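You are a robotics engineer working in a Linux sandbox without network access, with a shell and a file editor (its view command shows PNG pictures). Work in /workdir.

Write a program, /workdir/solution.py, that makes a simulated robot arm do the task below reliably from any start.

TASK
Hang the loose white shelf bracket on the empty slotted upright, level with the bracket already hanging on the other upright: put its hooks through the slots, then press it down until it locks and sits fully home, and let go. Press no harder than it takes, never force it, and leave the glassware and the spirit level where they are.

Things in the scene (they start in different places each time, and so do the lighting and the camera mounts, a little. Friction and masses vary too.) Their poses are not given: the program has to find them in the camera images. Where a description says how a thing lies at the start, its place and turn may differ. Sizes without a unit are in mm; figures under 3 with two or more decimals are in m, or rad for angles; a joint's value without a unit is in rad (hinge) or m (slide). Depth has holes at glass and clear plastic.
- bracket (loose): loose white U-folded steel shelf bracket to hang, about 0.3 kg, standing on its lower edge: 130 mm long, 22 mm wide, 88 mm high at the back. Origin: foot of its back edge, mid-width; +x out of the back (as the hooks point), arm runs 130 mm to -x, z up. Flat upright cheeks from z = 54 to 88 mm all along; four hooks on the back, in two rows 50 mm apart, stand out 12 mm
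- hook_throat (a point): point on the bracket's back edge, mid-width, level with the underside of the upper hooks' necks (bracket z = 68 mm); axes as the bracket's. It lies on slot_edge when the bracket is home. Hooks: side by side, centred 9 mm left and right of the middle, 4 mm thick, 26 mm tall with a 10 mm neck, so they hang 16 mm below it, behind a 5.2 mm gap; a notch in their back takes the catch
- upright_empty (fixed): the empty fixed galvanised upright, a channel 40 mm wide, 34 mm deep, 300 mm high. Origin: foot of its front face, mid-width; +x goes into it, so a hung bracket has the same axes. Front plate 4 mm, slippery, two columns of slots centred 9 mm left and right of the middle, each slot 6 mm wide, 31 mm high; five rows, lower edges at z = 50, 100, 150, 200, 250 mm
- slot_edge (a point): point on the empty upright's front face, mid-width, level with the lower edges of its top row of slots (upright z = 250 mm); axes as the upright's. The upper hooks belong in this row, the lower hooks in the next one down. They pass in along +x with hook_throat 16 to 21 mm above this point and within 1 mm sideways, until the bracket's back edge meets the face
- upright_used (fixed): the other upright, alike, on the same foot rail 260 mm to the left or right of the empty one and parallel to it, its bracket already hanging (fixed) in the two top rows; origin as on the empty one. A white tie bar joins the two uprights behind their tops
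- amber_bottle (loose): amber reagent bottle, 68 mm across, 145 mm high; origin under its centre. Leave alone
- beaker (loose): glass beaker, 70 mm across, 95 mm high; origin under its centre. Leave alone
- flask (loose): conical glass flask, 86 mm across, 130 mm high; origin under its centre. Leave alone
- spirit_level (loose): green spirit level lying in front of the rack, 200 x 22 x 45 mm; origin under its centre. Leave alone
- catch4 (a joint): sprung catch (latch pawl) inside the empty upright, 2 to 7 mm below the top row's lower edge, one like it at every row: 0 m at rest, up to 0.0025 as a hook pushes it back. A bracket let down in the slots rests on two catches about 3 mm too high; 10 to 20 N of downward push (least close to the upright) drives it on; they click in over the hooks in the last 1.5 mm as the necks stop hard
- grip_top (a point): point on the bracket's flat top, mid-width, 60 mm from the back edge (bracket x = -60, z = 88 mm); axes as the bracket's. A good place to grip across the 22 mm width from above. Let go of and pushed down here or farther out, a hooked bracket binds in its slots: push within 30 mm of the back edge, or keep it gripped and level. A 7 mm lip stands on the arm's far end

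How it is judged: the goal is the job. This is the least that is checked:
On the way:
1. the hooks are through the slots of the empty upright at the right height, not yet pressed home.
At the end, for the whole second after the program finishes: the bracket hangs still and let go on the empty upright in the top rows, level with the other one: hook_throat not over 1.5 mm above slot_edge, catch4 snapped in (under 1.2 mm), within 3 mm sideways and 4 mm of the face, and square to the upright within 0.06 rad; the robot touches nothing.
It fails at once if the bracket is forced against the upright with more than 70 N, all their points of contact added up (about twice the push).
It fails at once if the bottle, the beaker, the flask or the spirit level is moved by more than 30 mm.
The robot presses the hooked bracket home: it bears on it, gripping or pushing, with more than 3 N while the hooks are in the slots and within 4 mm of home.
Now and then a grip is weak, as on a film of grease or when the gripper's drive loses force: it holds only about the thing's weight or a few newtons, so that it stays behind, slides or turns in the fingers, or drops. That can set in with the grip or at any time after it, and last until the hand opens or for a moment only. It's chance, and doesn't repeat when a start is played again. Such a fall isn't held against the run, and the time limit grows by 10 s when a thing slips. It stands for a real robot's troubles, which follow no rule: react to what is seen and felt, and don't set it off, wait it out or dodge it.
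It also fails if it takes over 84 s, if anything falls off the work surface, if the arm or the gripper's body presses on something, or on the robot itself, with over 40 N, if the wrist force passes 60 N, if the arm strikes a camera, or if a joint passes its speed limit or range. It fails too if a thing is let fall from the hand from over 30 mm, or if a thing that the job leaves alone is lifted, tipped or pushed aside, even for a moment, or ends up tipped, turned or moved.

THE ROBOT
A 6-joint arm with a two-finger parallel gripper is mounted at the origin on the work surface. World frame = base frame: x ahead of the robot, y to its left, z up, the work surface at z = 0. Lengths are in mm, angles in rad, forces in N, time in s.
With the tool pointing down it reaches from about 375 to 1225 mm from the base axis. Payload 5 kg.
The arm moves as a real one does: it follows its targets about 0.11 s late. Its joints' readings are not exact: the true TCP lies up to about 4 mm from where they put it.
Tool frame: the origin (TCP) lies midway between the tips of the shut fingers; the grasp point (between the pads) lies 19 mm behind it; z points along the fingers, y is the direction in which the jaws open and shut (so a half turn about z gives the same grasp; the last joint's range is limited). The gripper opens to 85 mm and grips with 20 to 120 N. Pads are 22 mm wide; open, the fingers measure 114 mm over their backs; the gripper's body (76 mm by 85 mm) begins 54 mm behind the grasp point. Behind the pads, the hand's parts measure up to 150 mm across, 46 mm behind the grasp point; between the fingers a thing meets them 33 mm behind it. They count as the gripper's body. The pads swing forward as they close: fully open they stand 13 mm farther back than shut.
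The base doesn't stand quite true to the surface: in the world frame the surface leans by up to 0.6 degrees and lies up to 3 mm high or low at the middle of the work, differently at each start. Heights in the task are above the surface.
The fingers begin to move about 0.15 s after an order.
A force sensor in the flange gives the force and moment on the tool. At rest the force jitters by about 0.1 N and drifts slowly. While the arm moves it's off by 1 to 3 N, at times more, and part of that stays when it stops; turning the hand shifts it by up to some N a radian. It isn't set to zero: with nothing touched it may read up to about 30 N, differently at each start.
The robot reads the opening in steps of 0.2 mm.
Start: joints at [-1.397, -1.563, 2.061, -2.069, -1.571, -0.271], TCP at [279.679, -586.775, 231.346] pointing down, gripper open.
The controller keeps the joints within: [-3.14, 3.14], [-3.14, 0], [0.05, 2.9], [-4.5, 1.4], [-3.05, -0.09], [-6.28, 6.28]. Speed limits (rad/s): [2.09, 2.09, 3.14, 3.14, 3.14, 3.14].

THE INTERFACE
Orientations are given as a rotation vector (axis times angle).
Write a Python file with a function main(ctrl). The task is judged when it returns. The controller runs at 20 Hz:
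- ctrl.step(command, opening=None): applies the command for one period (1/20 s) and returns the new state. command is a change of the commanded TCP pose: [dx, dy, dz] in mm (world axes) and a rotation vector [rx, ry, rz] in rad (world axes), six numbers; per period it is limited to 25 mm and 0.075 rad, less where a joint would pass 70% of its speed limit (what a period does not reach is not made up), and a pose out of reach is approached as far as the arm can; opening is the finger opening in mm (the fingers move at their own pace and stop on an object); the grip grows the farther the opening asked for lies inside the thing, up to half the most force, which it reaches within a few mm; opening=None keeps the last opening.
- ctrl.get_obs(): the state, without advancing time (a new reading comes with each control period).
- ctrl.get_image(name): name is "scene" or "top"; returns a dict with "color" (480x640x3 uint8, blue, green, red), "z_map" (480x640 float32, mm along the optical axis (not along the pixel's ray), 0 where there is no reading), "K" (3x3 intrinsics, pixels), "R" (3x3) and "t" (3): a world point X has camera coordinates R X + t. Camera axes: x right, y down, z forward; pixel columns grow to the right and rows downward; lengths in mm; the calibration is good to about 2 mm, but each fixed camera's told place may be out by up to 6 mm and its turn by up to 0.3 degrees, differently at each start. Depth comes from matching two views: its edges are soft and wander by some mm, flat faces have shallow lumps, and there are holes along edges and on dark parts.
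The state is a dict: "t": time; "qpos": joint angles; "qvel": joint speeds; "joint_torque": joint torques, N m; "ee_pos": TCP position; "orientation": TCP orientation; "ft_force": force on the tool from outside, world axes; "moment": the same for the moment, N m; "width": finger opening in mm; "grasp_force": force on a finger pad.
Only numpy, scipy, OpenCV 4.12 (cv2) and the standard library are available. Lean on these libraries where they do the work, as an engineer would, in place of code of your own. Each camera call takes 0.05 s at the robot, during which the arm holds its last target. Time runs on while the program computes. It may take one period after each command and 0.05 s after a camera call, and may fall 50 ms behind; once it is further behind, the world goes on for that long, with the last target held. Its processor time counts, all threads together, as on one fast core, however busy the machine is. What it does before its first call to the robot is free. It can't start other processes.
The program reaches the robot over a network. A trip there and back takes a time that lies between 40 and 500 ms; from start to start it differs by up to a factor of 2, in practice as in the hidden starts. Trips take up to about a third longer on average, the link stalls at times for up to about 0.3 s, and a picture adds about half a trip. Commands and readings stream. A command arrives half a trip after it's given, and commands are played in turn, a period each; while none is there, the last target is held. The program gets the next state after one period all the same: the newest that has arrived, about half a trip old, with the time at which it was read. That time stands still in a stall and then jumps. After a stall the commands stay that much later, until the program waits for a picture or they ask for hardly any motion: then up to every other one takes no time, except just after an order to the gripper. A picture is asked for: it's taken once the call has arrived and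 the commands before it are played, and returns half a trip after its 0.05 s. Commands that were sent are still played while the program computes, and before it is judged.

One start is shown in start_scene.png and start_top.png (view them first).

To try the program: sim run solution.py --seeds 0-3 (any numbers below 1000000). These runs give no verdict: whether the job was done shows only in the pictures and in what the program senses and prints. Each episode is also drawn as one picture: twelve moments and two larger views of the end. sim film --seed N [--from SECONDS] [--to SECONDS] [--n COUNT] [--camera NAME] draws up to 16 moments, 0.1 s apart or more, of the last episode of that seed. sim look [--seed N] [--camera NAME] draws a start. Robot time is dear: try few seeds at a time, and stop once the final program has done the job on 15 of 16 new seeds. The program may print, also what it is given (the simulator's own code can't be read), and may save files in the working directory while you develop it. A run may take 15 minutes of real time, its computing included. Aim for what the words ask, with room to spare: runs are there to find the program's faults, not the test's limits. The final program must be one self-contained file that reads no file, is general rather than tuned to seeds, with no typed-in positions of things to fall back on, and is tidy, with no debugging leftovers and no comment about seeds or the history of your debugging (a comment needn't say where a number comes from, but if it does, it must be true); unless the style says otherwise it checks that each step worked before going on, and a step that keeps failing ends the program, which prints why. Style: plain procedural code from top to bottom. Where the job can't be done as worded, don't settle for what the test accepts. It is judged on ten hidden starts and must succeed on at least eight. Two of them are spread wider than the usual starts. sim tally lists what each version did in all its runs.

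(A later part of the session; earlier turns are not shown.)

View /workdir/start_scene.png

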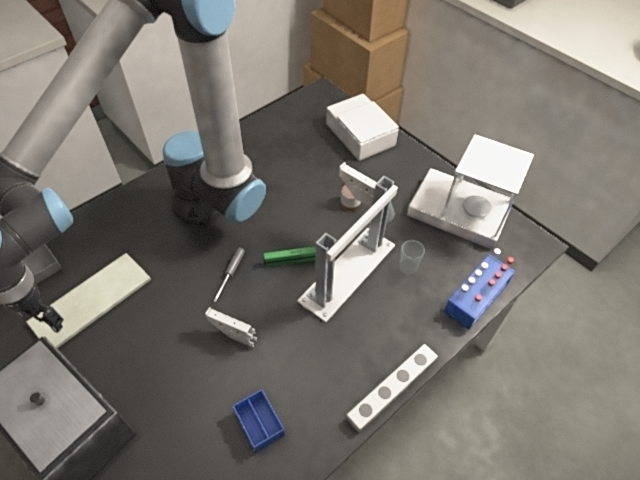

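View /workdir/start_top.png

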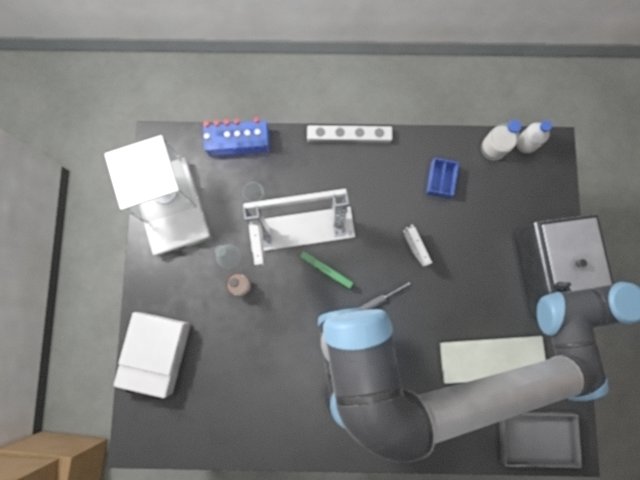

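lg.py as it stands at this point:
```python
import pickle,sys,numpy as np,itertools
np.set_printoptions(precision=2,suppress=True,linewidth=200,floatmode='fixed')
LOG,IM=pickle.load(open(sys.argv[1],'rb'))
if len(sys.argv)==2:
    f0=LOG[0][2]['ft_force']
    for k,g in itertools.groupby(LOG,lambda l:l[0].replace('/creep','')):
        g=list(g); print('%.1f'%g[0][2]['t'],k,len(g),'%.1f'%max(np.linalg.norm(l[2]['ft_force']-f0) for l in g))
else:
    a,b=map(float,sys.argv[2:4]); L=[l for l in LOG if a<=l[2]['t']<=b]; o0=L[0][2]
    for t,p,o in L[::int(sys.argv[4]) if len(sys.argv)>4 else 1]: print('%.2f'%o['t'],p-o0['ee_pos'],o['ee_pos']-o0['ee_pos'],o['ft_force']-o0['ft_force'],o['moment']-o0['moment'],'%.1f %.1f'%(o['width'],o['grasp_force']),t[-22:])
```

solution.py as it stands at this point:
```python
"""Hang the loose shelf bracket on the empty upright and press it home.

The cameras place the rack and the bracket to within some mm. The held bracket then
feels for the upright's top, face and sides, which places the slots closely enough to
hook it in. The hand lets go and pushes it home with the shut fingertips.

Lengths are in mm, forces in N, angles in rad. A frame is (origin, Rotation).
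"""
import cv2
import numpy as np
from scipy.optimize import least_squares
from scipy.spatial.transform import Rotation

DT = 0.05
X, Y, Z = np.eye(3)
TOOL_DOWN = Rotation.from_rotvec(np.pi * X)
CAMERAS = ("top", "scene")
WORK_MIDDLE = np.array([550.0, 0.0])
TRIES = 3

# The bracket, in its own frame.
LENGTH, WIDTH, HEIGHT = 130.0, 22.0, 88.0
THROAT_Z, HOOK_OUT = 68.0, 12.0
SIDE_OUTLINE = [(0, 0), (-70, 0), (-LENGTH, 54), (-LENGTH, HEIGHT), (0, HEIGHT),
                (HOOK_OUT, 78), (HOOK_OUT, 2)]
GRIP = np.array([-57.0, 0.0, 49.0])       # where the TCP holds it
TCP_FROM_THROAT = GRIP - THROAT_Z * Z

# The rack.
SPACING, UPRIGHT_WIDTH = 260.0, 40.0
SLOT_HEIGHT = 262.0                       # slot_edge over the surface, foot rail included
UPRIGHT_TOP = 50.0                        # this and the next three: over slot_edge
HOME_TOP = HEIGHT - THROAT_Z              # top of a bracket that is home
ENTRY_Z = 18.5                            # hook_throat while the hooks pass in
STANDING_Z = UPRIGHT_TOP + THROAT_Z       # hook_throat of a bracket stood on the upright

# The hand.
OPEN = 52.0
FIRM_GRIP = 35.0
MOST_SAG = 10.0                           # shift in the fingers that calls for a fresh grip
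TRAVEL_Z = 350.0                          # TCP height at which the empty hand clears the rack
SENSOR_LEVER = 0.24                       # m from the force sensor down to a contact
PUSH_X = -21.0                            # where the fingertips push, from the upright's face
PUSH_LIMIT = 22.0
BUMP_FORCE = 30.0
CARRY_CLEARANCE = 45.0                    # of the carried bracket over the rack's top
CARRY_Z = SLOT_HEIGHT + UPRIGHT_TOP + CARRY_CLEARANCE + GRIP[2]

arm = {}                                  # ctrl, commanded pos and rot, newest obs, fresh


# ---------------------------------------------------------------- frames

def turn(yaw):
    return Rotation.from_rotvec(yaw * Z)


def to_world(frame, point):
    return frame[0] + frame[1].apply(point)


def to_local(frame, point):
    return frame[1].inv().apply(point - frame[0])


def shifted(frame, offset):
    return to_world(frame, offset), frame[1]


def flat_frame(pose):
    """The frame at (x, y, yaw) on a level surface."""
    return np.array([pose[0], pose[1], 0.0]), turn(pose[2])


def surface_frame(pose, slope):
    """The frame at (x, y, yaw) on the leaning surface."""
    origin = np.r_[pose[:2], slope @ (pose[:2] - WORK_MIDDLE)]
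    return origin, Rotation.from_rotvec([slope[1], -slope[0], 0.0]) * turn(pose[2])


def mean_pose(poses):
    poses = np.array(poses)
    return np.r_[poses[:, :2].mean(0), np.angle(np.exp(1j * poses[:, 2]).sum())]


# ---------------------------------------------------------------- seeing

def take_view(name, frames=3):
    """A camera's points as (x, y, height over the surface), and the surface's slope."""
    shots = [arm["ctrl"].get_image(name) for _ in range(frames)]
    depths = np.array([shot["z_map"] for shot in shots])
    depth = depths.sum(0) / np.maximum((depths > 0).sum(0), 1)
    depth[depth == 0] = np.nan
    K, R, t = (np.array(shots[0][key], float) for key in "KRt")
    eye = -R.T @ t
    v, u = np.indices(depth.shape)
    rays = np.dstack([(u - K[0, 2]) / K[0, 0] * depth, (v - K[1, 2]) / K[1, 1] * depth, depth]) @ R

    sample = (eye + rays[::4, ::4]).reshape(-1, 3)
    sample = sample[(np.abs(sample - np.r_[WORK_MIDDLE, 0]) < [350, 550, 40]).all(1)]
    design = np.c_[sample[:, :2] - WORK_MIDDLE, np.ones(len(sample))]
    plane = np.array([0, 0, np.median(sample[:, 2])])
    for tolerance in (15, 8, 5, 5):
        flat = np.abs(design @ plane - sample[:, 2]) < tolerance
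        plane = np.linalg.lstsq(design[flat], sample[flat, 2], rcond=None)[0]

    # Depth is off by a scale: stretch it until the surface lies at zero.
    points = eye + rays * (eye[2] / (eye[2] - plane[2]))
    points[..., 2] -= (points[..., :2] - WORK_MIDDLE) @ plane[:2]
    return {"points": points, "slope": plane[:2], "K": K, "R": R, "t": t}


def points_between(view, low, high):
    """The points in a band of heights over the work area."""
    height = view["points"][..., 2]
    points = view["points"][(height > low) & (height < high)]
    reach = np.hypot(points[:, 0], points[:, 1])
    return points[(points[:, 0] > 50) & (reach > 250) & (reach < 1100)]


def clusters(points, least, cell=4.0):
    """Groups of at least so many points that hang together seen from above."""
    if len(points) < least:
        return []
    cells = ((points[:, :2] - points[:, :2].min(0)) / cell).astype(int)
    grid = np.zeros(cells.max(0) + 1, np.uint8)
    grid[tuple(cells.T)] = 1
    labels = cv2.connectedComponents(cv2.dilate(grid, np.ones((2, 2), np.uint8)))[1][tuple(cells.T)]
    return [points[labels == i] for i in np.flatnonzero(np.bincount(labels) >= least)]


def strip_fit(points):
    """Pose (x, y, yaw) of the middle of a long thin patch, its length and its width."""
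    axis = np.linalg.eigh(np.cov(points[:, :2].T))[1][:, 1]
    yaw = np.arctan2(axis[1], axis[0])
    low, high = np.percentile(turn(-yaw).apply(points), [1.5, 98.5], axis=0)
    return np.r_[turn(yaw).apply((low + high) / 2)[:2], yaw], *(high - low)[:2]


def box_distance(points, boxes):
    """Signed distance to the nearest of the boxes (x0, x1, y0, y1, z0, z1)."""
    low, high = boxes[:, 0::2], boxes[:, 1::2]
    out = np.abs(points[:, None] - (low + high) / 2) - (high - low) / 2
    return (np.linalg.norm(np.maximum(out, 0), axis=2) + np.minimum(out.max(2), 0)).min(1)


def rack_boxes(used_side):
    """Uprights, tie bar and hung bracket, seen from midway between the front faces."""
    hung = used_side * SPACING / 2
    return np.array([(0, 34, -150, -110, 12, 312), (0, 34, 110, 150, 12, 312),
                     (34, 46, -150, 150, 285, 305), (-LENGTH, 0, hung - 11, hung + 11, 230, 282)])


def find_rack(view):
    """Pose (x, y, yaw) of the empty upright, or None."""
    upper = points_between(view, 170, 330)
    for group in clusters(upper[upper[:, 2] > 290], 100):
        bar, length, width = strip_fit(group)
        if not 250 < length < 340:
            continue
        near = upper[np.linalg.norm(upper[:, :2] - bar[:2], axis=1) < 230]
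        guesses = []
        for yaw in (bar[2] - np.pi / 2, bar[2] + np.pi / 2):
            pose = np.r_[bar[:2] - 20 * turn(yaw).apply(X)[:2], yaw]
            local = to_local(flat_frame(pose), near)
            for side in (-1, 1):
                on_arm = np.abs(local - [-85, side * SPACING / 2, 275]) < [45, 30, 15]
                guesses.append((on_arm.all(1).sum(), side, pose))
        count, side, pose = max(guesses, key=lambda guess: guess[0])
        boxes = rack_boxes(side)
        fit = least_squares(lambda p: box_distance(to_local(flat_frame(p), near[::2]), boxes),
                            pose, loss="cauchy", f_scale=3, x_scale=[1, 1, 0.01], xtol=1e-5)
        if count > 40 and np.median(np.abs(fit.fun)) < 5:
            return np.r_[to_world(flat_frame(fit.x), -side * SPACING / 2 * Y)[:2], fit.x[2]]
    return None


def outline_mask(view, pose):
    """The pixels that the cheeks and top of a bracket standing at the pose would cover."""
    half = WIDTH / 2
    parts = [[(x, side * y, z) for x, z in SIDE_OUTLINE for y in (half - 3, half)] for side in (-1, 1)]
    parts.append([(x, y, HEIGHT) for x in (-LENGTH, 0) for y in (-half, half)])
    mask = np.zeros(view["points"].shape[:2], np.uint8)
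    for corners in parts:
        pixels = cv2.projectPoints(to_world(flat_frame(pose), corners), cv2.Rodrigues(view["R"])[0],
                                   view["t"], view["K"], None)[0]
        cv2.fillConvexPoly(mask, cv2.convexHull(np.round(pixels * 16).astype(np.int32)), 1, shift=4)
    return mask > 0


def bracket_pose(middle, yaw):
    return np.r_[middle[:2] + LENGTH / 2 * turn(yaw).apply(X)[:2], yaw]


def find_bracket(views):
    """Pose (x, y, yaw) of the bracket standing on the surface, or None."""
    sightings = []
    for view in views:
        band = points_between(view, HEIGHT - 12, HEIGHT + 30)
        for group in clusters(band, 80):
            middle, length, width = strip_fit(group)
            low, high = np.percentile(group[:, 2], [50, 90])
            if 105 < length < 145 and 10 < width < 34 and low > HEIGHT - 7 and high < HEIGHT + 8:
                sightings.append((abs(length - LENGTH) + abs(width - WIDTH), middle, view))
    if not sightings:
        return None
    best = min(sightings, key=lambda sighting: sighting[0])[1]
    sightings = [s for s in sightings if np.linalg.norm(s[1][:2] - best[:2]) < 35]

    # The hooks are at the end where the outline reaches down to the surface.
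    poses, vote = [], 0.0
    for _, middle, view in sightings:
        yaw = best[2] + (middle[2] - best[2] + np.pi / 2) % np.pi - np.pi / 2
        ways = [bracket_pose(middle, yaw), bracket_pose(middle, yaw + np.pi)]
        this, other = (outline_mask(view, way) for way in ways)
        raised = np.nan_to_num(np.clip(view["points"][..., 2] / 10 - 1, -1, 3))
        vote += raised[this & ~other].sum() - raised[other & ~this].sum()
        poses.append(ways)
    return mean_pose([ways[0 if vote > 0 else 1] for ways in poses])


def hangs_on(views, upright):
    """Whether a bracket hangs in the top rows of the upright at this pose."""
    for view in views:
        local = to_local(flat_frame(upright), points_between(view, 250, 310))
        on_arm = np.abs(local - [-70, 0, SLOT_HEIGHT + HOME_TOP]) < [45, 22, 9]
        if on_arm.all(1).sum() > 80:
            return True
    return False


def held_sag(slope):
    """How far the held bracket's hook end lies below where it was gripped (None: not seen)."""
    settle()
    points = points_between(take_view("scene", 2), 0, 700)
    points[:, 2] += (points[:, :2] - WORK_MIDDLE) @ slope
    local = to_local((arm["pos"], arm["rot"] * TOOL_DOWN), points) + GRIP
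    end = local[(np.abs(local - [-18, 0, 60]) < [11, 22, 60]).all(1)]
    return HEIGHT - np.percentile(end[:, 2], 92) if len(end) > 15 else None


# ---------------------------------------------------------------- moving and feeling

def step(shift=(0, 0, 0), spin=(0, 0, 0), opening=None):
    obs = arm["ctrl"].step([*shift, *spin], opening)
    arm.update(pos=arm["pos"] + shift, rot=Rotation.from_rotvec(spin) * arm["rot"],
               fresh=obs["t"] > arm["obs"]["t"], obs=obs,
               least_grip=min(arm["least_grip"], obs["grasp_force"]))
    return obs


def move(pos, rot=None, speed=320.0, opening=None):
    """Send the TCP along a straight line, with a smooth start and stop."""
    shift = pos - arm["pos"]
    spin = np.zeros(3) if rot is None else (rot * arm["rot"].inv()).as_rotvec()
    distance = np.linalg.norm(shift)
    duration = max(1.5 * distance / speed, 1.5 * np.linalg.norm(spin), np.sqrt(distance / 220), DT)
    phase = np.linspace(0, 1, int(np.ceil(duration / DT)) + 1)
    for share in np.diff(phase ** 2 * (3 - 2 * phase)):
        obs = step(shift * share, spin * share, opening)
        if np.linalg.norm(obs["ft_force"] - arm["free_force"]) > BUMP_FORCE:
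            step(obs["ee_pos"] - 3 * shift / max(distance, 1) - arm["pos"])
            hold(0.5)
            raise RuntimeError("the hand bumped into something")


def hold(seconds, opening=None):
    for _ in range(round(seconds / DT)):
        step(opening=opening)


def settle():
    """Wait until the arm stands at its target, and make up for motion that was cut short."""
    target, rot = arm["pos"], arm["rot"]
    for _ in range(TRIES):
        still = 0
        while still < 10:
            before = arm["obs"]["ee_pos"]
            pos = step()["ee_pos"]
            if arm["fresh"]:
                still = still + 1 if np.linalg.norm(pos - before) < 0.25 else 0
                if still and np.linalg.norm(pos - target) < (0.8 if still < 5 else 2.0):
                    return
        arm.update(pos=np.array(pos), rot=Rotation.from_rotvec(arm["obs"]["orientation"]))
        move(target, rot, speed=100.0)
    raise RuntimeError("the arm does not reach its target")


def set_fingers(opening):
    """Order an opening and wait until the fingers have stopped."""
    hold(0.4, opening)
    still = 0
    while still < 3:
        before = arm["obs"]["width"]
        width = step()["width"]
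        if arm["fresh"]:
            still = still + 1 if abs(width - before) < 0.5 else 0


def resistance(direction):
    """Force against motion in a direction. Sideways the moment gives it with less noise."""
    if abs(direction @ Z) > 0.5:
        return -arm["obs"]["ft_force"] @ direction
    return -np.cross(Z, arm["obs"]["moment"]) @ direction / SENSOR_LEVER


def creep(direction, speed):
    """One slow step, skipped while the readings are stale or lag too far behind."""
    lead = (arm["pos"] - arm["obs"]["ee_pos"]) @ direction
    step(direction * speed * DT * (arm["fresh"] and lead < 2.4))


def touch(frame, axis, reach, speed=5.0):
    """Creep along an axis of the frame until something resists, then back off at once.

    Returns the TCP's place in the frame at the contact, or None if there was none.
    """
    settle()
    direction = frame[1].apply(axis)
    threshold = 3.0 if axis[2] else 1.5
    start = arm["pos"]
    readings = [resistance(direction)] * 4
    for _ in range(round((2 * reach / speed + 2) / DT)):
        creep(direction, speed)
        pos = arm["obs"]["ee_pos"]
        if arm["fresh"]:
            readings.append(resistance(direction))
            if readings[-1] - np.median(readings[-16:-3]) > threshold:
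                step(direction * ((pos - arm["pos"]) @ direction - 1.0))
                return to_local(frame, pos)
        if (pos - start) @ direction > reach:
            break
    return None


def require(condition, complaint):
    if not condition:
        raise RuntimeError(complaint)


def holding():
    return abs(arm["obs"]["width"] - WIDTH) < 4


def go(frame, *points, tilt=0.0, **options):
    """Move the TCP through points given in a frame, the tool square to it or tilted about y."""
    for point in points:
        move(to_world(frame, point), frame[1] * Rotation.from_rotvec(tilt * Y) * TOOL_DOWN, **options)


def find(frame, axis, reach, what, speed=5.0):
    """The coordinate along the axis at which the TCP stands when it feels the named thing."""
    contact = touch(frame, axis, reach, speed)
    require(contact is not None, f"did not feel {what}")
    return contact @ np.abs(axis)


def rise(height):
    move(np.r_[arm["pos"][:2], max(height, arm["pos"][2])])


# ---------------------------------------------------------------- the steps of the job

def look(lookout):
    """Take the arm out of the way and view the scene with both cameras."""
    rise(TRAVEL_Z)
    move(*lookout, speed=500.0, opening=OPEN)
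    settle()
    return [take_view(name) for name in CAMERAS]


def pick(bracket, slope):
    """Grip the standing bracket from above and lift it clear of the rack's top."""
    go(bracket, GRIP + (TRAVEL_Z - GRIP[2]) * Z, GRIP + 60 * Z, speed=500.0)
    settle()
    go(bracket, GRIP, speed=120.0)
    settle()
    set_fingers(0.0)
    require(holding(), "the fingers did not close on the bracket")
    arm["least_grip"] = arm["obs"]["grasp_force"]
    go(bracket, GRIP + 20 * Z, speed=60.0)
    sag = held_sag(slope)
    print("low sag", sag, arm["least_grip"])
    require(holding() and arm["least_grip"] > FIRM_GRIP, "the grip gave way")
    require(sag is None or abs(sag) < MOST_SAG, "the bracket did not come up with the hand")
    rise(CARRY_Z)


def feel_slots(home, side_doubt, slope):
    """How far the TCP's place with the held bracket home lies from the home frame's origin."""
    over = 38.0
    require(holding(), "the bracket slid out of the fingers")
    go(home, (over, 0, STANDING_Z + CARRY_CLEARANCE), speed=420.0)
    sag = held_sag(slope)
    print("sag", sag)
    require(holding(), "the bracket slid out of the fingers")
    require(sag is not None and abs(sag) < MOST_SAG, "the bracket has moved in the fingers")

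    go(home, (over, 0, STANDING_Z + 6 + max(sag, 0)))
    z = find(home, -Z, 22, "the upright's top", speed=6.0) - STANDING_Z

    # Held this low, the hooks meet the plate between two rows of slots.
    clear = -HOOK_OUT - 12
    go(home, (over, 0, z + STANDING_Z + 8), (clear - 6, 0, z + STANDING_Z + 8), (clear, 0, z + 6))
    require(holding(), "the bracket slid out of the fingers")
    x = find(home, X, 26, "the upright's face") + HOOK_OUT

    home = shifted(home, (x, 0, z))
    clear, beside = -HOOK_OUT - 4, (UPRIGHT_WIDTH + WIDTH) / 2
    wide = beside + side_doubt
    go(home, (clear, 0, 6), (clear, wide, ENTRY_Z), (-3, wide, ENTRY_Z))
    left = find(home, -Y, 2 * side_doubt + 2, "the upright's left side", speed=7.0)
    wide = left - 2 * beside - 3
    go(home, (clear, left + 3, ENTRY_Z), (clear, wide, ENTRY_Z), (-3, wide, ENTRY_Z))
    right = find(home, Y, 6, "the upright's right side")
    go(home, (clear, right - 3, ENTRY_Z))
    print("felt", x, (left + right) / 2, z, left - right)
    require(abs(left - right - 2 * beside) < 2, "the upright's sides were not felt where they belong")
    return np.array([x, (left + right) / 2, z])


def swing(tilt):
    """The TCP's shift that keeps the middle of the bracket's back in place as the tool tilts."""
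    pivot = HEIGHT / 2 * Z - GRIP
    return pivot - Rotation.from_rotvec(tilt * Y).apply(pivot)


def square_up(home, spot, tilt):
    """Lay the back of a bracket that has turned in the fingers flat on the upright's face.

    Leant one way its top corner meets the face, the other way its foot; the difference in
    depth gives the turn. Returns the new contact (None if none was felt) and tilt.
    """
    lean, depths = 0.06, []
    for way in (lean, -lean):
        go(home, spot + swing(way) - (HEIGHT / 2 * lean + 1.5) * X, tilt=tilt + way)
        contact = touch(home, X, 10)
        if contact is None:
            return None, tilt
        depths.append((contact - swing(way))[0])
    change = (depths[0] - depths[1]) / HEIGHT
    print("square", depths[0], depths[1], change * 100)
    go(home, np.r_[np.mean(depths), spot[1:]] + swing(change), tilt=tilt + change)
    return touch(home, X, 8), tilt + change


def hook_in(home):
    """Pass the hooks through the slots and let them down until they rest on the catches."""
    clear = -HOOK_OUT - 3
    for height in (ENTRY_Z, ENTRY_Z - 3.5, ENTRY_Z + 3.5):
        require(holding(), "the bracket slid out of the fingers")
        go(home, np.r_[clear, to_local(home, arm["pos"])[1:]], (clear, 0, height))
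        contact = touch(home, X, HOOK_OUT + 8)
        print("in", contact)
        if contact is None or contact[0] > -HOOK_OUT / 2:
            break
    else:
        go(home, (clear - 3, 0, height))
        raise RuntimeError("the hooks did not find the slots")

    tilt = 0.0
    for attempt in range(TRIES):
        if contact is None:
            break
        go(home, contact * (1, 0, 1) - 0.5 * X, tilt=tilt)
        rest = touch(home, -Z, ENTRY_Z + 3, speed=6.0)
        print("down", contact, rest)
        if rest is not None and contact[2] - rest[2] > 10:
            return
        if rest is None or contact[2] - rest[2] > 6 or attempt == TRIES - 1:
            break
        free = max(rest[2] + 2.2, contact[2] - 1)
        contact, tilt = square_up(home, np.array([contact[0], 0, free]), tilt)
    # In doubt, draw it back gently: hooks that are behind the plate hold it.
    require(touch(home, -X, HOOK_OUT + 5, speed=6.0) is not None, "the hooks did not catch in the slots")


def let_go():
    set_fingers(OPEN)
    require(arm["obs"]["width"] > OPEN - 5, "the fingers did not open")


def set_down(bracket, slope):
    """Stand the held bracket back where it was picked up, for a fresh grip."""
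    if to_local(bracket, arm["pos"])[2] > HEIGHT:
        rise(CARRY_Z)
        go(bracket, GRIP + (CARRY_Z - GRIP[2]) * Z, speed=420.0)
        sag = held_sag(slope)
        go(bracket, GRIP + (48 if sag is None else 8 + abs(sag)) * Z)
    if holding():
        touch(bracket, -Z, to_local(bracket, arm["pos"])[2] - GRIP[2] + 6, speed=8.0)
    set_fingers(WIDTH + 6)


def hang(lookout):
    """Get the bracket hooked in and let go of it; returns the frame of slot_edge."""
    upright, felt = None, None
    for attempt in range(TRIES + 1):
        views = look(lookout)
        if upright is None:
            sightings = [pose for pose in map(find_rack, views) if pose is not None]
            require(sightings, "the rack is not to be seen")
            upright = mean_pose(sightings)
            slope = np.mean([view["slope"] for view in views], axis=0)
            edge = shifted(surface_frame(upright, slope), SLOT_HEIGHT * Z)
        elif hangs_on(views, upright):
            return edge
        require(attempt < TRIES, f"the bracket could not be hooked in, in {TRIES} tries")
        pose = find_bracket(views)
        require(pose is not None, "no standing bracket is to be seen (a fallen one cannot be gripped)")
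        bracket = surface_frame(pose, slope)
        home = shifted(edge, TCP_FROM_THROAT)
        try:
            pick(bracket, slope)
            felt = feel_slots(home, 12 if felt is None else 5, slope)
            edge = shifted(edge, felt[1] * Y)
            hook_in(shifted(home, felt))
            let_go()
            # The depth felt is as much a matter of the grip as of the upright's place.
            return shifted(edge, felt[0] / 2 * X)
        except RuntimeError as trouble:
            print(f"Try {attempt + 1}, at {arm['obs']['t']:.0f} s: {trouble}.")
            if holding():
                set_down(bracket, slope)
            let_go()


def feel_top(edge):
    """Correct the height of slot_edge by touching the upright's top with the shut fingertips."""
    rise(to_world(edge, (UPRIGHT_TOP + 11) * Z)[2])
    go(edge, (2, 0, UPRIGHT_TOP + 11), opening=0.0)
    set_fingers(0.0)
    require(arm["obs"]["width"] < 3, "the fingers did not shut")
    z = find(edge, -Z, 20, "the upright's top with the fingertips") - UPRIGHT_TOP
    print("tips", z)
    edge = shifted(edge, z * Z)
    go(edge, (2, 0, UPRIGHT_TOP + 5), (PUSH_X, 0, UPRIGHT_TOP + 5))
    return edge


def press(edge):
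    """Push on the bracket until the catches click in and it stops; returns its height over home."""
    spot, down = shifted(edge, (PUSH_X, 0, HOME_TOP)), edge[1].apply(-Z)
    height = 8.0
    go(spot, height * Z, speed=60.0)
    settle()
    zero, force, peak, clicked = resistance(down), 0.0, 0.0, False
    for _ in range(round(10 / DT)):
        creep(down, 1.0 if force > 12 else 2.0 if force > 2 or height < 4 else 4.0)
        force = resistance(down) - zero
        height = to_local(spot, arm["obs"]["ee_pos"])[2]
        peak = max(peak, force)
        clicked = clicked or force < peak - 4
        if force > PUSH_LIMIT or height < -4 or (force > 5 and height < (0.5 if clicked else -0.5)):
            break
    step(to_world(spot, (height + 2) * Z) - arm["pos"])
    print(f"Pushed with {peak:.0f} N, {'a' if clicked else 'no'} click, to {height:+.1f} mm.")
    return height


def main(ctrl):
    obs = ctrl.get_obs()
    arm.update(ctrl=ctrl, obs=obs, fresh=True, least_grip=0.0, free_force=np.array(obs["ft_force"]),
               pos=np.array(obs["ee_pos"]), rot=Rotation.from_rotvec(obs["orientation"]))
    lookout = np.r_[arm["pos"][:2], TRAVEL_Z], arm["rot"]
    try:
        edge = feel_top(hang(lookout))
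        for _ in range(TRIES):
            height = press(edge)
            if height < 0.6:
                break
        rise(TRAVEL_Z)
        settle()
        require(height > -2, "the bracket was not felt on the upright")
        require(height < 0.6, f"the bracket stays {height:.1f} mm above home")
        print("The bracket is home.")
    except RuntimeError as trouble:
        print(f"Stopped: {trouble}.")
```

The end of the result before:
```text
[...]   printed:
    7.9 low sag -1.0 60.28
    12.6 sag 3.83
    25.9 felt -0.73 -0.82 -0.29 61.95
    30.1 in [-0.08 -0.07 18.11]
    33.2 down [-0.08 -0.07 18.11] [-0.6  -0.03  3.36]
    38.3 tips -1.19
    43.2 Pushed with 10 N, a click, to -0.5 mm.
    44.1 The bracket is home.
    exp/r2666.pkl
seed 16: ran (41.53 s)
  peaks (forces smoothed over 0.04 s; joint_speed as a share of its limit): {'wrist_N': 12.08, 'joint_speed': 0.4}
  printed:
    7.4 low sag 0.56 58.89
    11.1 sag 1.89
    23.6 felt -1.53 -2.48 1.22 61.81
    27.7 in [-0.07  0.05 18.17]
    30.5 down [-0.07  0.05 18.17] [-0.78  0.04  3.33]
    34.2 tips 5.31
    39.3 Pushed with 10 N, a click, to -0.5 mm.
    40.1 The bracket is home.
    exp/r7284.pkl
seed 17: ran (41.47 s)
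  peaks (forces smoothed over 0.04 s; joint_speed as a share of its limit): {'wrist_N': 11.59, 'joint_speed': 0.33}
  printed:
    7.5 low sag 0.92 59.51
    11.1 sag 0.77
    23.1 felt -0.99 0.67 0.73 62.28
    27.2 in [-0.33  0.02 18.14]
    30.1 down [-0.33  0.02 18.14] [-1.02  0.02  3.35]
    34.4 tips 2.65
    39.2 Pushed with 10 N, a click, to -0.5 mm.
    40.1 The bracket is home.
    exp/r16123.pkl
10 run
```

```bash
cd /workdir; python3 lg.py exp/r9668.pkl 5.5 10.5 2; python3 lg.py exp/r9668.pkl 19 23 2; ls -t pics | head -12; cp pics/film_*_11.png pics/z.png
```

View /workdir/pics/z.png

```text
5.53 [ 0.02 -0.02  0.02] [0.00 0.00 0.00] [0.00 0.00 0.00] [0.00 0.00 0.00] 51.9 0.0 /pick/set_fingers/hold
5.63 [ 0.02 -0.02  0.02] [ 0.01 -0.02  0.01] [-0.04 -0.25 -0.02] [ 0.00 -0.00 -0.01] 51.9 0.0 /pick/set_fingers/hold
5.72 [ 0.02 -0.02  0.02] [ 0.02 -0.02  0.02] [ 0.14 -0.11 -0.25] [ 0.00 -0.00 -0.00] 43.7 0.0 /pick/set_fingers/hold
5.83 [ 0.02 -0.02  0.02] [ 0.02 -0.02  0.02] [ 0.12 -0.02 -0.13] [ 0.01 -0.00 -0.01] 27.5 0.0 /pick/set_fingers/hold
5.93 [ 0.02 -0.02  0.02] [ 0.11 -0.21  0.21] [ 0.03 -0.78  3.40] [-0.15  0.06 -0.01] 21.3 60.6 hang/pick/set_fingers
6.03 [ 0.02 -0.02  0.02] [ 0.11 -0.21  0.21] [ 0.24 -0.67  2.29] [-0.07 -0.00 -0.01] 21.3 60.6 hang/pick/set_fingers
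6.12 [ 0.02 -0.02  1.77] [ 0.08 -0.15  0.15] [ 0.59 -1.16 -1.81] [-0.17 -0.04 -0.03] 21.5 42.3 hang/pick/go/move
6.22 [ 0.01 -0.00  6.03] [-0.04  0.05  0.32] [ 0.45 -0.46 -1.59] [-0.17  0.03 -0.01] 22.0 10.5 hang/pick/go/move
6.33 [ 0.01  0.02 11.38] [-0.08  0.08  2.81] [ 0.41 -1.03 -2.36] [-0.18  0.05 -0.02] 22.0 9.6 hang/pick/go/move
6.42 [ 0.00  0.04 16.37] [-0.06  0.07  6.81] [ 0.44  0.14 -2.09] [-0.10  0.03 -0.01] 22.0 8.3 hang/pick/go/move
6.53 [ 0.00  0.05 19.56] [-0.03  0.06 11.98] [-0.20  0.51 -1.71] [-0.02  0.01 -0.01] 22.0 6.9 hang/pick/go/move
6.63 [ 0.00  0.05 20.02] [ 0.01  0.05 16.91] [-0.14  1.22 -1.57] [0.03 0.00 0.00] 21.8 10.0 g/pick/held_sag/settle
6.73 [ 0.00  0.05 20.02] [ 0.03  0.04 19.38] [ 0.73  0.74 -2.11] [ 0.07  0.00 -0.01] 21.8 10.0 g/pick/held_sag/settle
6.83 [ 0.00  0.05 20.02] [ 0.02  0.05 19.93] [ 0.36  0.41 -2.29] [-0.01 -0.05  0.00] 21.8 10.0 g/pick/held_sag/settle
7.20 [ 0.00  0.05 19.62] [-0.00  0.08 19.98] [ 0.60  0.26 -2.31] [-0.04 -0.07 -0.00] 21.8 10.0 g/set_down/touch/creep
7.30 [ 0.00  0.05 18.82] [ 0.02  0.03 19.85] [ 0.14  0.61 -0.30] [0.11 0.03 0.00] 21.8 10.3 g/set_down/touch/creep
7.40 [ 0.00  0.04 18.02] [ 0.04  0.02 19.22] [ 0.37  0.80 -0.01] [ 0.11 -0.02 -0.01] 21.8 10.5 g/set_down/touch/creep
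7.50 [ 0.00  0.04 17.22] [ 0.04  0.01 18.44] [0.52 0.39 0.35] [ 0.10 -0.02 -0.01] 21.8 10.8 g/set_down/touch/creep
7.59 [ 0.00  0.04 16.42] [ 0.04  0.01 17.71] [0.48 0.22 0.37] [ 0.11 -0.02 -0.01] 21.8 11.1 g/set_down/touch/creep
7.70 [ 0.01  0.03 15.62] [ 0.04  0.01 16.84] [0.48 0.38 0.84] [ 0.10 -0.02 -0.01] 21.8 11.4 g/set_down/touch/creep
7.80 [ 0.01  0.03 14.82] [ 0.05  0.00 16.04] [0.67 0.05 0.59] [ 0.10 -0.02 -0.01] 21.8 11.7 g/set_down/touch/creep
7.90 [ 0.01  0.03 14.02] [ 0.04 -0.00 15.24] [0.26 0.35 0.47] [ 0.10 -0.02 -0.00] 21.8 11.7 g/set_down/touch/creep
7.99 [ 0.01  0.03 13.22] [ 0.04 -0.00 14.51] [0.40 0.26 0.54] [ 0.09 -0.02 -0.01] 21.8 10.2 g/set_down/touch/creep
8.10 [ 0.01  0.02 12.42] [ 0.04 -0.01 13.64] [0.67 0.45 0.93] [ 0.08 -0.02 -0.01] 21.8 10.1 g/set_down/touch/creep
8.20 [ 0.01  0.02 11.62] [ 0.04 -0.01 12.83] [0.94 0.29 0.62] [ 0.09 -0.02 -0.01] 21.8 10.1 g/set_down/touch/creep
8.29 [ 0.01  0.02 10.82] [ 0.04 -0.01 12.10] [ 0.93 -0.20  0.92] [ 0.09 -0.01 -0.02] 21.8 10.1 g/set_down/touch/creep
8.40 [ 0.01  0.01 10.02] [ 0.04 -0.01 11.23] [0.31 0.06 0.63] [ 0.09 -0.02 -0.02] 21.8 10.1 g/set_down/touch/creep
8.50 [0.01 0.01 9.22] [ 0.04 -0.01 10.44] [0.54 0.30 0.31] [ 0.09 -0.03 -0.01] 21.8 10.1 g/set_down/touch/creep
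8.60 [0.01 0.01 8.42] [ 0.04 -0.02  9.63] [0.17 0.27 0.37] [ 0.08 -0.02 -0.01] 21.8 10.1 g/set_down/touch/creep
8.70 [0.01 0.01 7.62] [ 0.04 -0.02  8.83] [0.21 0.56 0.58] [ 0.09 -0.02 -0.00] 21.8 10.1 g/set_down/touch/creep
8.80 [0.01 0.00 6.82] [ 0.04 -0.02  8.03] [0.11 0.48 0.80] [ 0.09 -0.02  0.00] 21.8 10.1 g/set_down/touch/creep
8.89 [ 0.01 -0.00  6.02] [ 0.05 -0.02  7.30] [0.10 0.33 0.92] [ 0.09 -0.03 -0.01] 21.8 10.1 g/set_down/touch/creep
8.99 [ 0.01 -0.00  5.22] [ 0.05 -0.03  6.50] [ 0.14 -0.04  0.91] [ 0.10 -0.02 -0.01] 21.8 10.1 g/set_down/touch/creep
9.10 [ 0.01 -0.01  4.42] [ 0.05 -0.03  5.63] [ 0.22 -0.22  0.77] [ 0.09 -0.02 -0.01] 22.0 10.1 g/set_down/touch/creep
9.20 [ 0.02 -0.01  3.62] [ 0.05 -0.03  4.83] [ 0.45 -0.15  1.14] [ 0.10 -0.03 -0.01] 22.0 10.1 g/set_down/touch/creep
9.30 [ 0.02 -0.01  2.82] [ 0.05 -0.03  4.03] [0.48 0.40 1.01] [ 0.10 -0.02 -0.01] 22.0 10.1 g/set_down/touch/creep
9.40 [ 0.02 -0.01  2.02] [ 0.05 -0.04  3.23] [0.40 0.89 0.96] [ 0.09 -0.03 -0.00] 22.0 10.1 g/set_down/touch/creep
9.50 [ 0.02 -0.02  1.22] [ 0.05 -0.04  2.43] [0.37 0.37 0.46] [ 0.10 -0.03 -0.00] 22.0 10.1 g/set_down/touch/creep
9.59 [ 0.02 -0.02  0.42] [ 0.05 -0.04  1.69] [0.18 0.50 0.85] [ 0.10 -0.03 -0.00] 22.0 10.1 g/set_down/touch/creep
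9.70 [ 0.02 -0.02 -0.38] [ 0.05 -0.04  0.83] [0.36 0.54 1.05] [ 0.10 -0.03  0.00] 22.0 10.1 g/set_down/touch/creep
9.80 [ 0.02 -0.03 -1.18] [ 0.05 -0.04  0.03] [0.17 0.83 1.36] [ 0.10 -0.03 -0.00] 22.0 10.1 g/set_down/touch/creep
9.90 [ 0.02 -0.03 -1.98] [ 0.05 -0.05 -0.77] [-0.39  0.52  1.32] [ 0.10 -0.04  0.00] 22.0 10.1 g/set_down/touch/creep
10.00 [ 0.02 -0.03 -2.78] [ 0.05 -0.05 -1.57] [-0.30  0.96  0.82] [ 0.10 -0.03 -0.01] 22.0 10.1 g/set_down/touch/creep
10.10 [ 0.02 -0.04 -3.58] [ 0.05 -0.05 -2.37] [0.22 1.30 1.22] [ 0.11 -0.04  0.00] 22.0 10.1 g/set_down/touch/creep
10.20 [ 0.02 -0.04 -4.38] [ 0.05 -0.05 -3.17] [0.55 0.25 1.38] [ 0.11 -0.04 -0.01] 22.0 10.1 g/set_down/touch/creep
10.30 [ 0.02 -0.04 -5.18] [ 0.05 -0.05 -3.97] [0.81 0.38 1.46] [ 0.12 -0.03 -0.01] 22.0 10.1 g/set_down/touch/creep
10.39 [ 0.02 -0.04 -5.98] [ 0.06 -0.06 -4.71] [0.76 0.93 0.65] [ 0.12 -0.03  0.00] 22.0 10.1 g/set_down/touch/creep
10.49 [ 0.02 -0.05 -6.78] [ 0.06 -0.06 -5.51] [0.60 1.11 0.80] [ 0.12 -0.03 -0.00] 22.0 10.1 g/set_down/touch/creep
19.00 [ 0.07 -0.11 -6.24] [0.00 0.00 0.00] [0.00 0.00 0.00] [0.00 0.00 0.00] 51.9 0.0 hang/pick/go/move
19.10 [ 0.07 -0.11 -6.24] [-0.04  0.05 -4.84] [ 0.26  0.01 -0.13] [ 0.00  0.00 -0.01] 51.9 0.0 hang/pick/settle
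19.20 [ 0.07 -0.11 -6.24] [-0.01 -0.00 -6.14] [0.59 0.12 0.66] [-0.00 -0.00 -0.01] 51.9 0.0 hang/pick/settle
19.30 [ 0.07 -0.11 -6.24] [ 0.04 -0.07 -6.26] [0.92 0.36 0.66] [ 0.00 -0.00 -0.01] 51.9 0.0 /pick/set_fingers/hold
19.40 [ 0.07 -0.11 -6.24] [ 0.06 -0.10 -6.25] [0.87 0.30 0.40] [-0.00  0.01  0.00] 51.9 0.0 /pick/set_fingers/hold
19.51 [ 0.07 -0.11 -6.24] [ 0.07 -0.11 -6.24] [0.61 0.10 0.36] [-0.01 -0.00 -0.00] 44.8 0.0 /pick/set_fingers/hold
19.60 [ 0.07 -0.11 -6.24] [ 0.06 -0.10 -6.24] [0.81 0.39 0.37] [-0.01  0.00 -0.01] 31.3 0.0 /pick/set_fingers/hold
19.71 [ 0.07 -0.11 -6.24] [ 0.17 -0.29 -6.06] [ 0.67 -0.74  1.19] [-0.06 -0.07 -0.01] 21.3 60.3 hang/pick/set_fingers
19.81 [ 0.07 -0.11 -6.24] [ 0.16 -0.30 -6.06] [ 0.71 -0.49  2.41] [-0.11 -0.01 -0.01] 21.3 60.2 hang/pick/set_fingers
19.91 [ 0.07 -0.10 -5.77] [ 0.14 -0.24 -6.11] [ 0.77 -0.41  1.90] [-0.09 -0.02 -0.01] 21.3 61.0 hang/pick/go/move
20.00 [ 0.07 -0.09 -2.59] [ 0.04 -0.07 -6.06] [ 0.50 -0.34 -2.46] [-0.09 -0.02 -0.01] 21.8 25.1 hang/pick/go/move
20.10 [ 0.06 -0.08  2.40] [-0.07  0.10 -4.37] [ 0.30 -0.36 -2.93] [-0.10  0.03 -0.01] 21.8 23.6 hang/pick/go/move
20.20 [ 0.06 -0.06  7.75] [-0.13  0.22 -0.48] [ 0.85  0.10 -3.17] [ 0.01  0.05 -0.01] 21.3 65.6 hang/pick/go/move
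20.31 [ 0.05 -0.04 12.02] [-0.10  0.19  5.06] [ 0.40 -0.25 -3.90] [-0.00  0.05 -0.01] 21.3 65.6 hang/pick/go/move
20.40 [ 0.05 -0.03 13.76] [-0.06  0.16  9.45] [ 0.42 -0.71 -2.81] [ 0.01  0.05 -0.00] 21.3 65.6 hang/pick/go/move
20.50 [ 0.05 -0.03 13.76] [-0.03  0.11 12.55] [-0.09  0.34 -2.90] [ 0.00  0.04 -0.00] 21.3 65.6 g/pick/held_sag/settle
20.61 [ 0.05 -0.03 13.76] [-0.04  0.13 13.45] [ 0.10 -0.16 -3.01] [ 0.00  0.04 -0.01] 21.3 65.6 g/pick/held_sag/settle
20.93 [ 0.05 -0.04 13.36] [-0.10  0.21 13.48] [ 0.02 -0.12 -2.96] [-0.00  0.04 -0.01] 21.3 65.6 g/set_down/touch/creep
21.04 [ 0.05 -0.04 12.56] [-0.08  0.19 13.31] [-0.14  0.00 -2.88] [-0.00  0.04 -0.00] 21.3 65.6 g/set_down/touch/creep
21.14 [ 0.05 -0.04 11.76] [-0.09  0.19 12.64] [ 0.09  0.66 -2.73] [ 0.00  0.04 -0.00] 21.3 65.6 g/set_down/touch/creep
21.23 [ 0.05 -0.04 10.96] [-0.09  0.20 11.91] [ 0.19  0.54 -2.47] [-0.00  0.03  0.01] 21.3 65.6 g/set_down/touch/creep
21.34 [ 0.06 -0.05 10.16] [-0.09  0.20 11.05] [ 0.32 -0.08 -2.93] [-0.00  0.04 -0.01] 21.3 65.6 g/set_down/touch/creep
21.43 [ 0.06 -0.05  9.36] [-0.10  0.20 10.31] [ 0.49 -0.02 -2.48] [ 0.00  0.03 -0.01] 21.3 65.6 g/set_down/touch/creep
21.54 [ 0.06 -0.05  8.56] [-0.09  0.19  9.45] [ 0.33  0.16 -2.96] [-0.00  0.04 -0.00] 21.3 65.6 g/set_down/touch/creep
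21.63 [ 0.06 -0.06  7.76] [-0.10  0.19  8.72] [-0.03  0.40 -3.17] [ 0.00  0.03 -0.01] 21.3 65.6 g/set_down/touch/creep
21.74 [ 0.06 -0.06  6.96] [-0.09  0.19  7.85] [ 0.03  0.20 -2.95] [ 0.00  0.04 -0.01] 21.3 65.6 g/set_down/touch/creep
21.83 [ 0.06 -0.06  6.16] [-0.09  0.19  7.11] [-0.18  0.22 -2.84] [0.01 0.04 0.00] 21.3 65.6 g/set_down/touch/creep
21.94 [ 0.06 -0.06  5.36] [-0.09  0.18  6.25] [-0.06  0.46 -2.74] [ 0.00  0.03 -0.00] 21.3 65.6 g/set_down/touch/creep
22.04 [ 0.06 -0.07  4.56] [-0.09  0.18  5.45] [ 0.05  0.24 -2.64] [ 0.00  0.04 -0.01] 21.3 65.6 g/set_down/touch/creep
22.13 [ 0.06 -0.07  3.76] [-0.09  0.18  4.72] [ 0.26 -0.12 -2.69] [ 0.00  0.04 -0.01] 21.3 65.6 g/set_down/touch/creep
22.24 [ 0.06 -0.07  2.96] [-0.09  0.18  3.85] [ 0.54  0.05 -3.04] [0.01 0.04 0.00] 21.3 65.6 g/set_down/touch/creep
22.33 [ 0.06 -0.08  2.16] [-0.09  0.17  3.12] [ 0.34  0.30 -2.61] [ 0.01  0.04 -0.01] 21.3 65.6 g/set_down/touch/creep
22.43 [ 0.06 -0.08  1.36] [-0.09  0.17  2.32] [ 0.98  0.10 -2.74] [ 0.01  0.04 -0.01] 21.3 65.6 g/set_down/touch/creep
22.54 [ 0.06 -0.08  0.56] [-0.09  0.17  1.45] [ 0.59  0.04 -3.21] [-0.00  0.04 -0.00] 21.3 65.6 g/set_down/touch/creep
22.64 [ 0.06 -0.08 -0.24] [-0.09  0.16  0.65] [ 0.59 -0.00 -2.87] [ 0.00  0.04 -0.00] 21.3 65.6 g/set_down/touch/creep
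22.73 [ 0.06 -0.09 -1.04] [-0.09  0.16 -0.08] [ 0.38  0.15 -2.77] [0.01 0.03 0.00] 21.3 65.6 g/set_down/touch/creep
22.84 [ 0.07 -0.09 -1.84] [-0.08  0.16 -0.95] [ 0.79  0.12 -2.90] [-0.00  0.03 -0.01] 21.3 65.6 g/set_down/touch/creep
22.93 [ 0.07 -0.09 -2.64] [-0.09  0.16 -1.68] [ 0.59 -0.38 -2.54] [ 0.01  0.03 -0.01] 21.3 65.6 g/set_down/touch/creep
film_55_17.png
film_55_16.png
film_55_15.png
film_55_14.png
film_55_13.png
film_55_12.png
film_55_11.png
film_55_10.png
film_55_9.png
film_55_8.png
film_45_3.png
film_44_2.png
```

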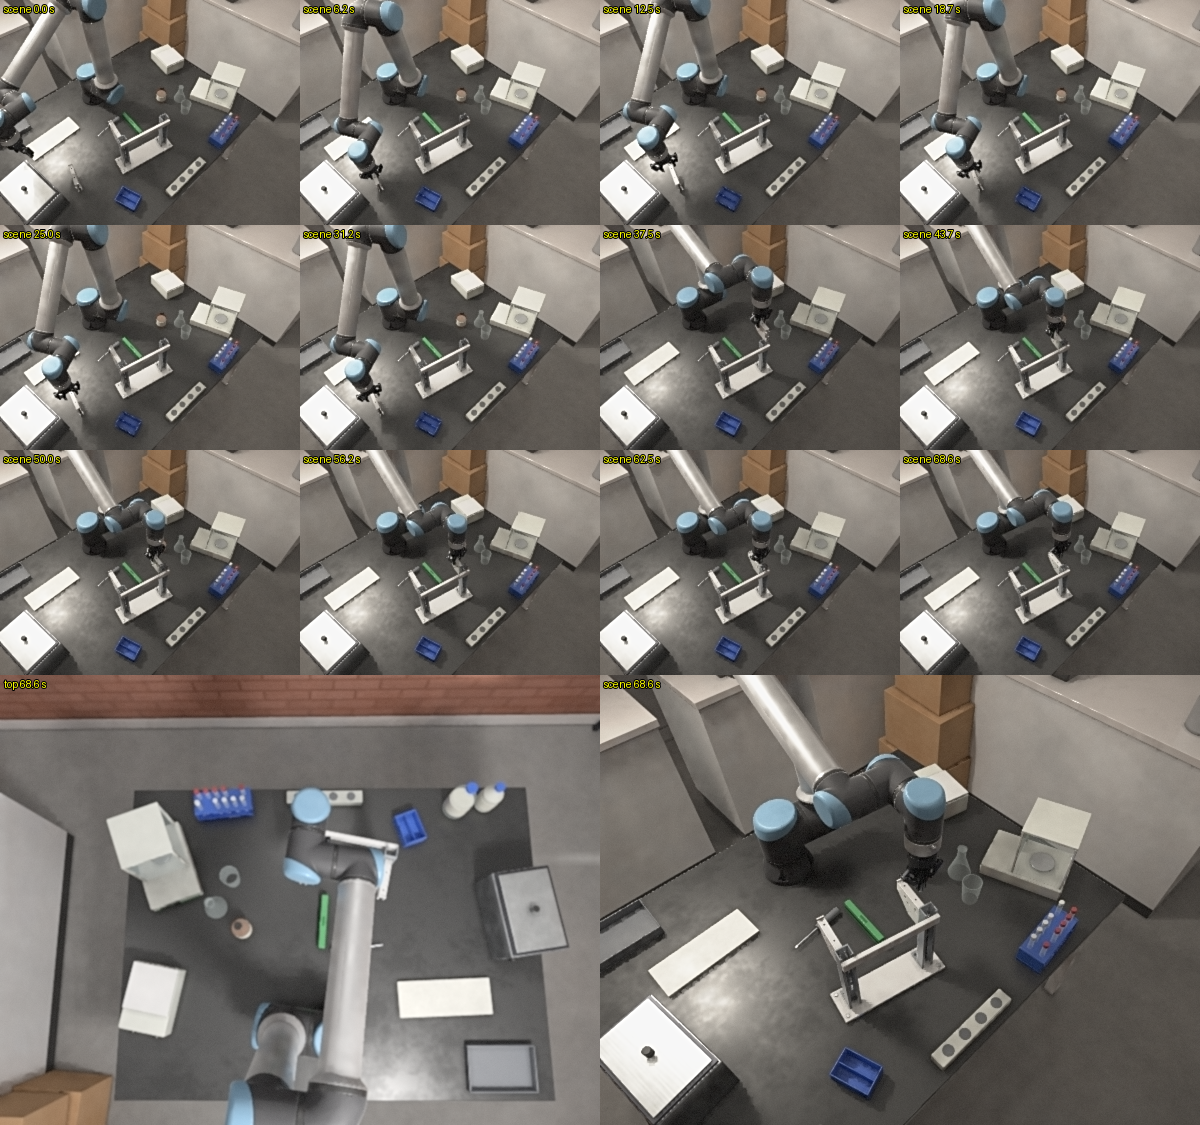

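```bash
cd /workdir; python3 - <<'E'
s=open('solution.py').read()
def rep(a,b):
    global s
    assert s.count(a)==1,a
    s=s.replace(a,b)
def section(start,end,new):
    global s
    a=s.index(start); b=s.index(end) if end else len(s)
    s=s[:a]+new+s[b:]
rep(''', obs=obs,
               least_grip=min(arm["least_grip"], obs["grasp_force"]))''',', obs=obs)')
rep('''    duration = max(''','''    direction = shift / max(distance, 1.0)
    duration = max(''')
rep('''        if np.linalg.norm(obs["ft_force"] - arm["free_force"]) > BUMP_FORCE:
            step(obs["ee_pos"] - 3 * shift / max(distance, 1) - arm["pos"])''','''        if (arm["free_force"] - obs["ft_force"]) @ direction > BUMP_FORCE:
            step(obs["ee_pos"] - 3 * direction - arm["pos"])''')
rep('BUMP_FORCE = 30.0','BUMP_FORCE = 25.0')
rep('''    target, rot = arm["pos"], arm["rot"]
    for _ in range(TRIES):
''','''    target, rot = arm["pos"], arm["rot"]
    for _ in range(TRIES):
        hold(0.2)
''')
rep('MOST_SAG = 10.0                           # shift in the fingers that calls for a fresh grip\n','')
rep('abs(sag) < MOST_SAG, "the bracket has','abs(sag) < 10, "the bracket has')
a=s.index('def let_go'); b=s.index('def hang(')
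s=s[:a]+s[b:]
section('def look(','def feel_slots','''def look(lookout):
    """Take the arm out of the way and view the scene with both cameras."""
    rise(TRAVEL_Z)
    move(*lookout, speed=500.0, opening=OPEN)
    settle()
    return [take_view(name) for name in CAMERAS]


def let_go():
    set_fingers(OPEN)
    require(arm["obs"]["width"] > OPEN - 5, "the fingers did not open")


def set_down(bracket, slope):
    """Stand the held bracket back where it was picked up, and let it settle between the fingers."""
    if to_local(bracket, arm["pos"])[2] > HEIGHT:
        rise(CARRY_Z)
        go(bracket, GRIP + (CARRY_Z - GRIP[2]) * Z, speed=420.0)
        sag = held_sag(slope)
        go(bracket, GRIP + (48 if sag is None else 8 + abs(sag)) * Z)
    if holding():
        touch(bracket, -Z, to_local(bracket, arm["pos"])[2] - GRIP[2] + 2, speed=8.0)
    set_fingers(WIDTH + 6)


def pick(bracket, slope):
    """Grip the standing bracket from above and lift it clear of the rack's top."""
    go(bracket, GRIP + (TRAVEL_Z - GRIP[2]) * Z, GRIP + 60 * Z, speed=500.0)
    settle()
    for _ in range(TRIES):
        go(bracket, GRIP, speed=120.0)
        settle()
        set_fingers(0.0)
        require(holding(), "the fingers did not close on the bracket")
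        go(bracket, GRIP + 20 * Z, speed=60.0)
        sag = held_sag(slope)
        require(holding(), "the bracket slid out of the fingers")
        if arm["obs"]["grasp_force"] > FIRM_GRIP and (sag is None or abs(sag) < 5):
            rise(CARRY_Z)
            return
        report("the bracket slipped as it was lifted; gripping it again")
        set_down(bracket, slope)
    raise RuntimeError("the bracket keeps slipping")


''')
section('def hang(','def feel_top','''def hang():
    """Get the bracket hooked in and let go of it; returns the frame of slot_edge."""
    lookout = np.r_[arm["pos"][:2], TRAVEL_Z], arm["rot"]
    upright, felt = None, None
    for attempt in range(TRIES + 1):
        views = look(lookout)
        if upright is None:
            sightings = [pose for pose in map(find_rack, views) if pose is not None]
            if sightings:
                upright = mean_pose(sightings)
                slope = np.mean([view["slope"] for view in views], axis=0)
                edge = shifted(surface_frame(upright, slope), SLOT_HEIGHT * Z)
        elif hangs_on(views, upright):
            return edge
        if attempt == TRIES:
            break
        pose = find_bracket(views)
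        if upright is None or pose is None:
            report("the rack is not to be seen" if upright is None else
                   "no standing bracket is to be seen (one that has fallen over cannot be gripped)")
            lookout = turn(-0.15).apply(lookout[0]), lookout[1]
            continue

        bracket, home = surface_frame(pose, slope), shifted(edge, TCP_FROM_THROAT)
        try:
            pick(bracket, slope)
            felt = feel_slots(home, 12 if felt is None else 5, slope)
            edge = shifted(edge, felt[1] * Y)
            hook_in(shifted(home, felt))
            let_go()
            # The depth felt depends as much on the grip as on the upright's place.
            return shifted(edge, felt[0] / 2 * X)
        except RuntimeError as trouble:
            report(trouble)
            if holding():
                set_down(bracket, slope)
            let_go()
    raise RuntimeError(f"the bracket was not hooked in after {TRIES} tries")


''')
section('def press(',None,'''def press(edge):
    """Push on the bracket until the catches click in and it stops; returns whether it is home."""
    spot, down = shifted(edge, (PUSH_X, 0, HOME_TOP)), edge[1].apply(-Z)
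    height = 8.0
    go(spot, height * Z, speed=60.0)
    settle()
    zero, force, peak, clicked = resistance(down), 0.0, 0.0, False
    for _ in range(round(10 / DT)):
        creep(down, 1.0 if force > 12 else 2.0 if force > 2 or height < 4 else 4.0)
        force = resistance(down) - zero
        height = to_local(spot, arm["obs"]["ee_pos"])[2]
        peak = max(peak, force)
        clicked = clicked or force < peak - 4
        if force > PUSH_LIMIT or height < -4 or (clicked and force > 5 and height < 0.5):
            break
    step(to_world(spot, (height + 2) * Z) - arm["pos"])
    report(f"pushed with {peak:.0f} N, {'a' if clicked else 'no'} click, ending {height:+.1f} mm from home")
    return force > 5 and -2 < height < 0.5


def main(ctrl):
    obs = ctrl.get_obs()
    arm.update(ctrl=ctrl, obs=obs, fresh=True, free_force=np.array(obs["ft_force"]),
               pos=np.array(obs["ee_pos"]), rot=Rotation.from_rotvec(obs["orientation"]))
    try:
        edge = hang()
        for _ in range(TRIES):
            edge = feel_top(edge)
            is_home = press(edge)
            if is_home:
                break
        rise(TRAVEL_Z)
        settle()
        require(is_home, "the bracket does not go home")
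        report("done, the bracket is home")
    except RuntimeError as trouble:
        report(f"stopped, {trouble}")
''')
rep('''def require(''','''def report(news):
    print(f"{arm['obs']['t']:.1f} s: {news}")


def require(''')
open('solution.py','w').write(s)
E
cat > injA.py <<'E'
import sys; sys.path.insert(0,'/workdir')
import solution as S, dev, numpy as np
h=S.hook_in
def f(home):
    S.hook_in=h; h(S.shifted(home,3*S.Y))
S.hook_in=f
main=dev.main
E
cat > injB.py <<'E'
import sys; sys.path.insert(0,'/workdir')
import solution as S, dev, numpy as np
f0=S.feel_slots
def f(*a):
    S.feel_slots=f0
    op=19.0
    while S.arm['obs']['grasp_force']>8 and op<23:
        op+=0.25; S.hold(0.35,op); print(op,S.arm['obs']['grasp_force'])
    return f0(*a)
S.feel_slots=f
main=dev.main
E
cat > injC.py <<'E'
import sys; sys.path.insert(0,'/workdir')
import solution as S, dev, numpy as np
t0=S.touch
def t(frame,axis,reach,speed=5.0):
    if reach==S.ENTRY_Z+3:
        S.touch=t0; S.set_fingers(30); S.hold(.5); raise RuntimeError('injected loss in the slots')
    return t0(frame,axis,reach,speed)
S.touch=t
main=dev.main
E
rm exp/r*; sim run injA.py --seeds 18 | grep -v picture; sim run injB.py --seeds 19 | grep -v picture;  sim run injC.py --seeds 20 | grep -v picture
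```

```text
seed 18: ran (80.69 s)
  peaks (forces smoothed over 0.04 s; joint_speed as a share of its limit): {'wrist_N': 17.47, 'joint_speed': 0.41}
  printed:
    11.9 sag -0.52
    24.3 felt -1.18 -2.0 -0.13 62.29
    26.0 in [-12.14  -0.08  18.13]
    27.4 in [-12.14  -0.08  14.63]
    28.8 in [-12.14  -0.08  21.63]
    29.0 29.0 s: the hooks did not find the slots
    50.9 sag 0.1
    62.1 felt -1.2 -0.54 -0.11 62.25
    66.1 in [-0.4  -0.08 18.11]
    69.3 down [-0.4  -0.08 18.11] [-1.09 -0.06  3.5 ]
    73.6 tips 4.12
    78.4 78.4 s: pushed with 11 N, a click, ending -0.4 mm from home
    79.3 79.3 s: done, the bracket is home
    exp/r6802.pkl
1 run
seed 19: ran (50.93 s)
  peaks (forces smoothed over 0.04 s; joint_speed as a share of its limit): {'wrist_N': 6.58, 'joint_speed': 0.36}
  printed:
    19.25 58.38453244025004
    19.5 58.38534166563477
    19.75 58.38410572443536
    20.0 58.383248321661085
    20.25 58.38441886022338
    20.5 58.38430214647815
    20.75 58.38398110790877
    21.0 58.38406685848895
    21.25 58.383849909841956
    21.5 58.38403575693519
    21.75 49.32048377933825
    22.0 39.527202844074054
    22.25 30.600861325583537
    22.5 22.59137379411186
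    22.75 15.585441168509533
    23.0 9.670645122241694
    17.0 sag 1.83
    29.2 29.2 s: did not feel the upright's left side
    45.0 45.0 s: no standing bracket is to be seen (one that has fallen over cannot be gripped)
    46.9 46.9 s: no standing bracket is to be seen (one that has fallen over cannot be gripped)
    48.8 48.8 s: stopped, the bracket was not hooked in after 3 tries
    exp/r5454.pkl
1 run
seed 20: ran (50.44 s)
  peaks (forces smoothed over 0.04 s; joint_speed as a share of its limit): {'wrist_N': 12.74, 'joint_speed': 0.53}
  printed:
    13.3 sag 2.54
    26.3 felt 0.19 -1.51 2.03 62.11
    30.5 in [-1.500e-01  1.000e-02  1.813e+01]
    31.6 31.6 s: injected loss in the slots
    43.3 tips 4.56
    48.1 48.1 s: pushed with 12 N, a click, ending -0.4 mm from home
    49.0 49.0 s: done, the bracket is home
    exp/r13762.pkl
1 run
```

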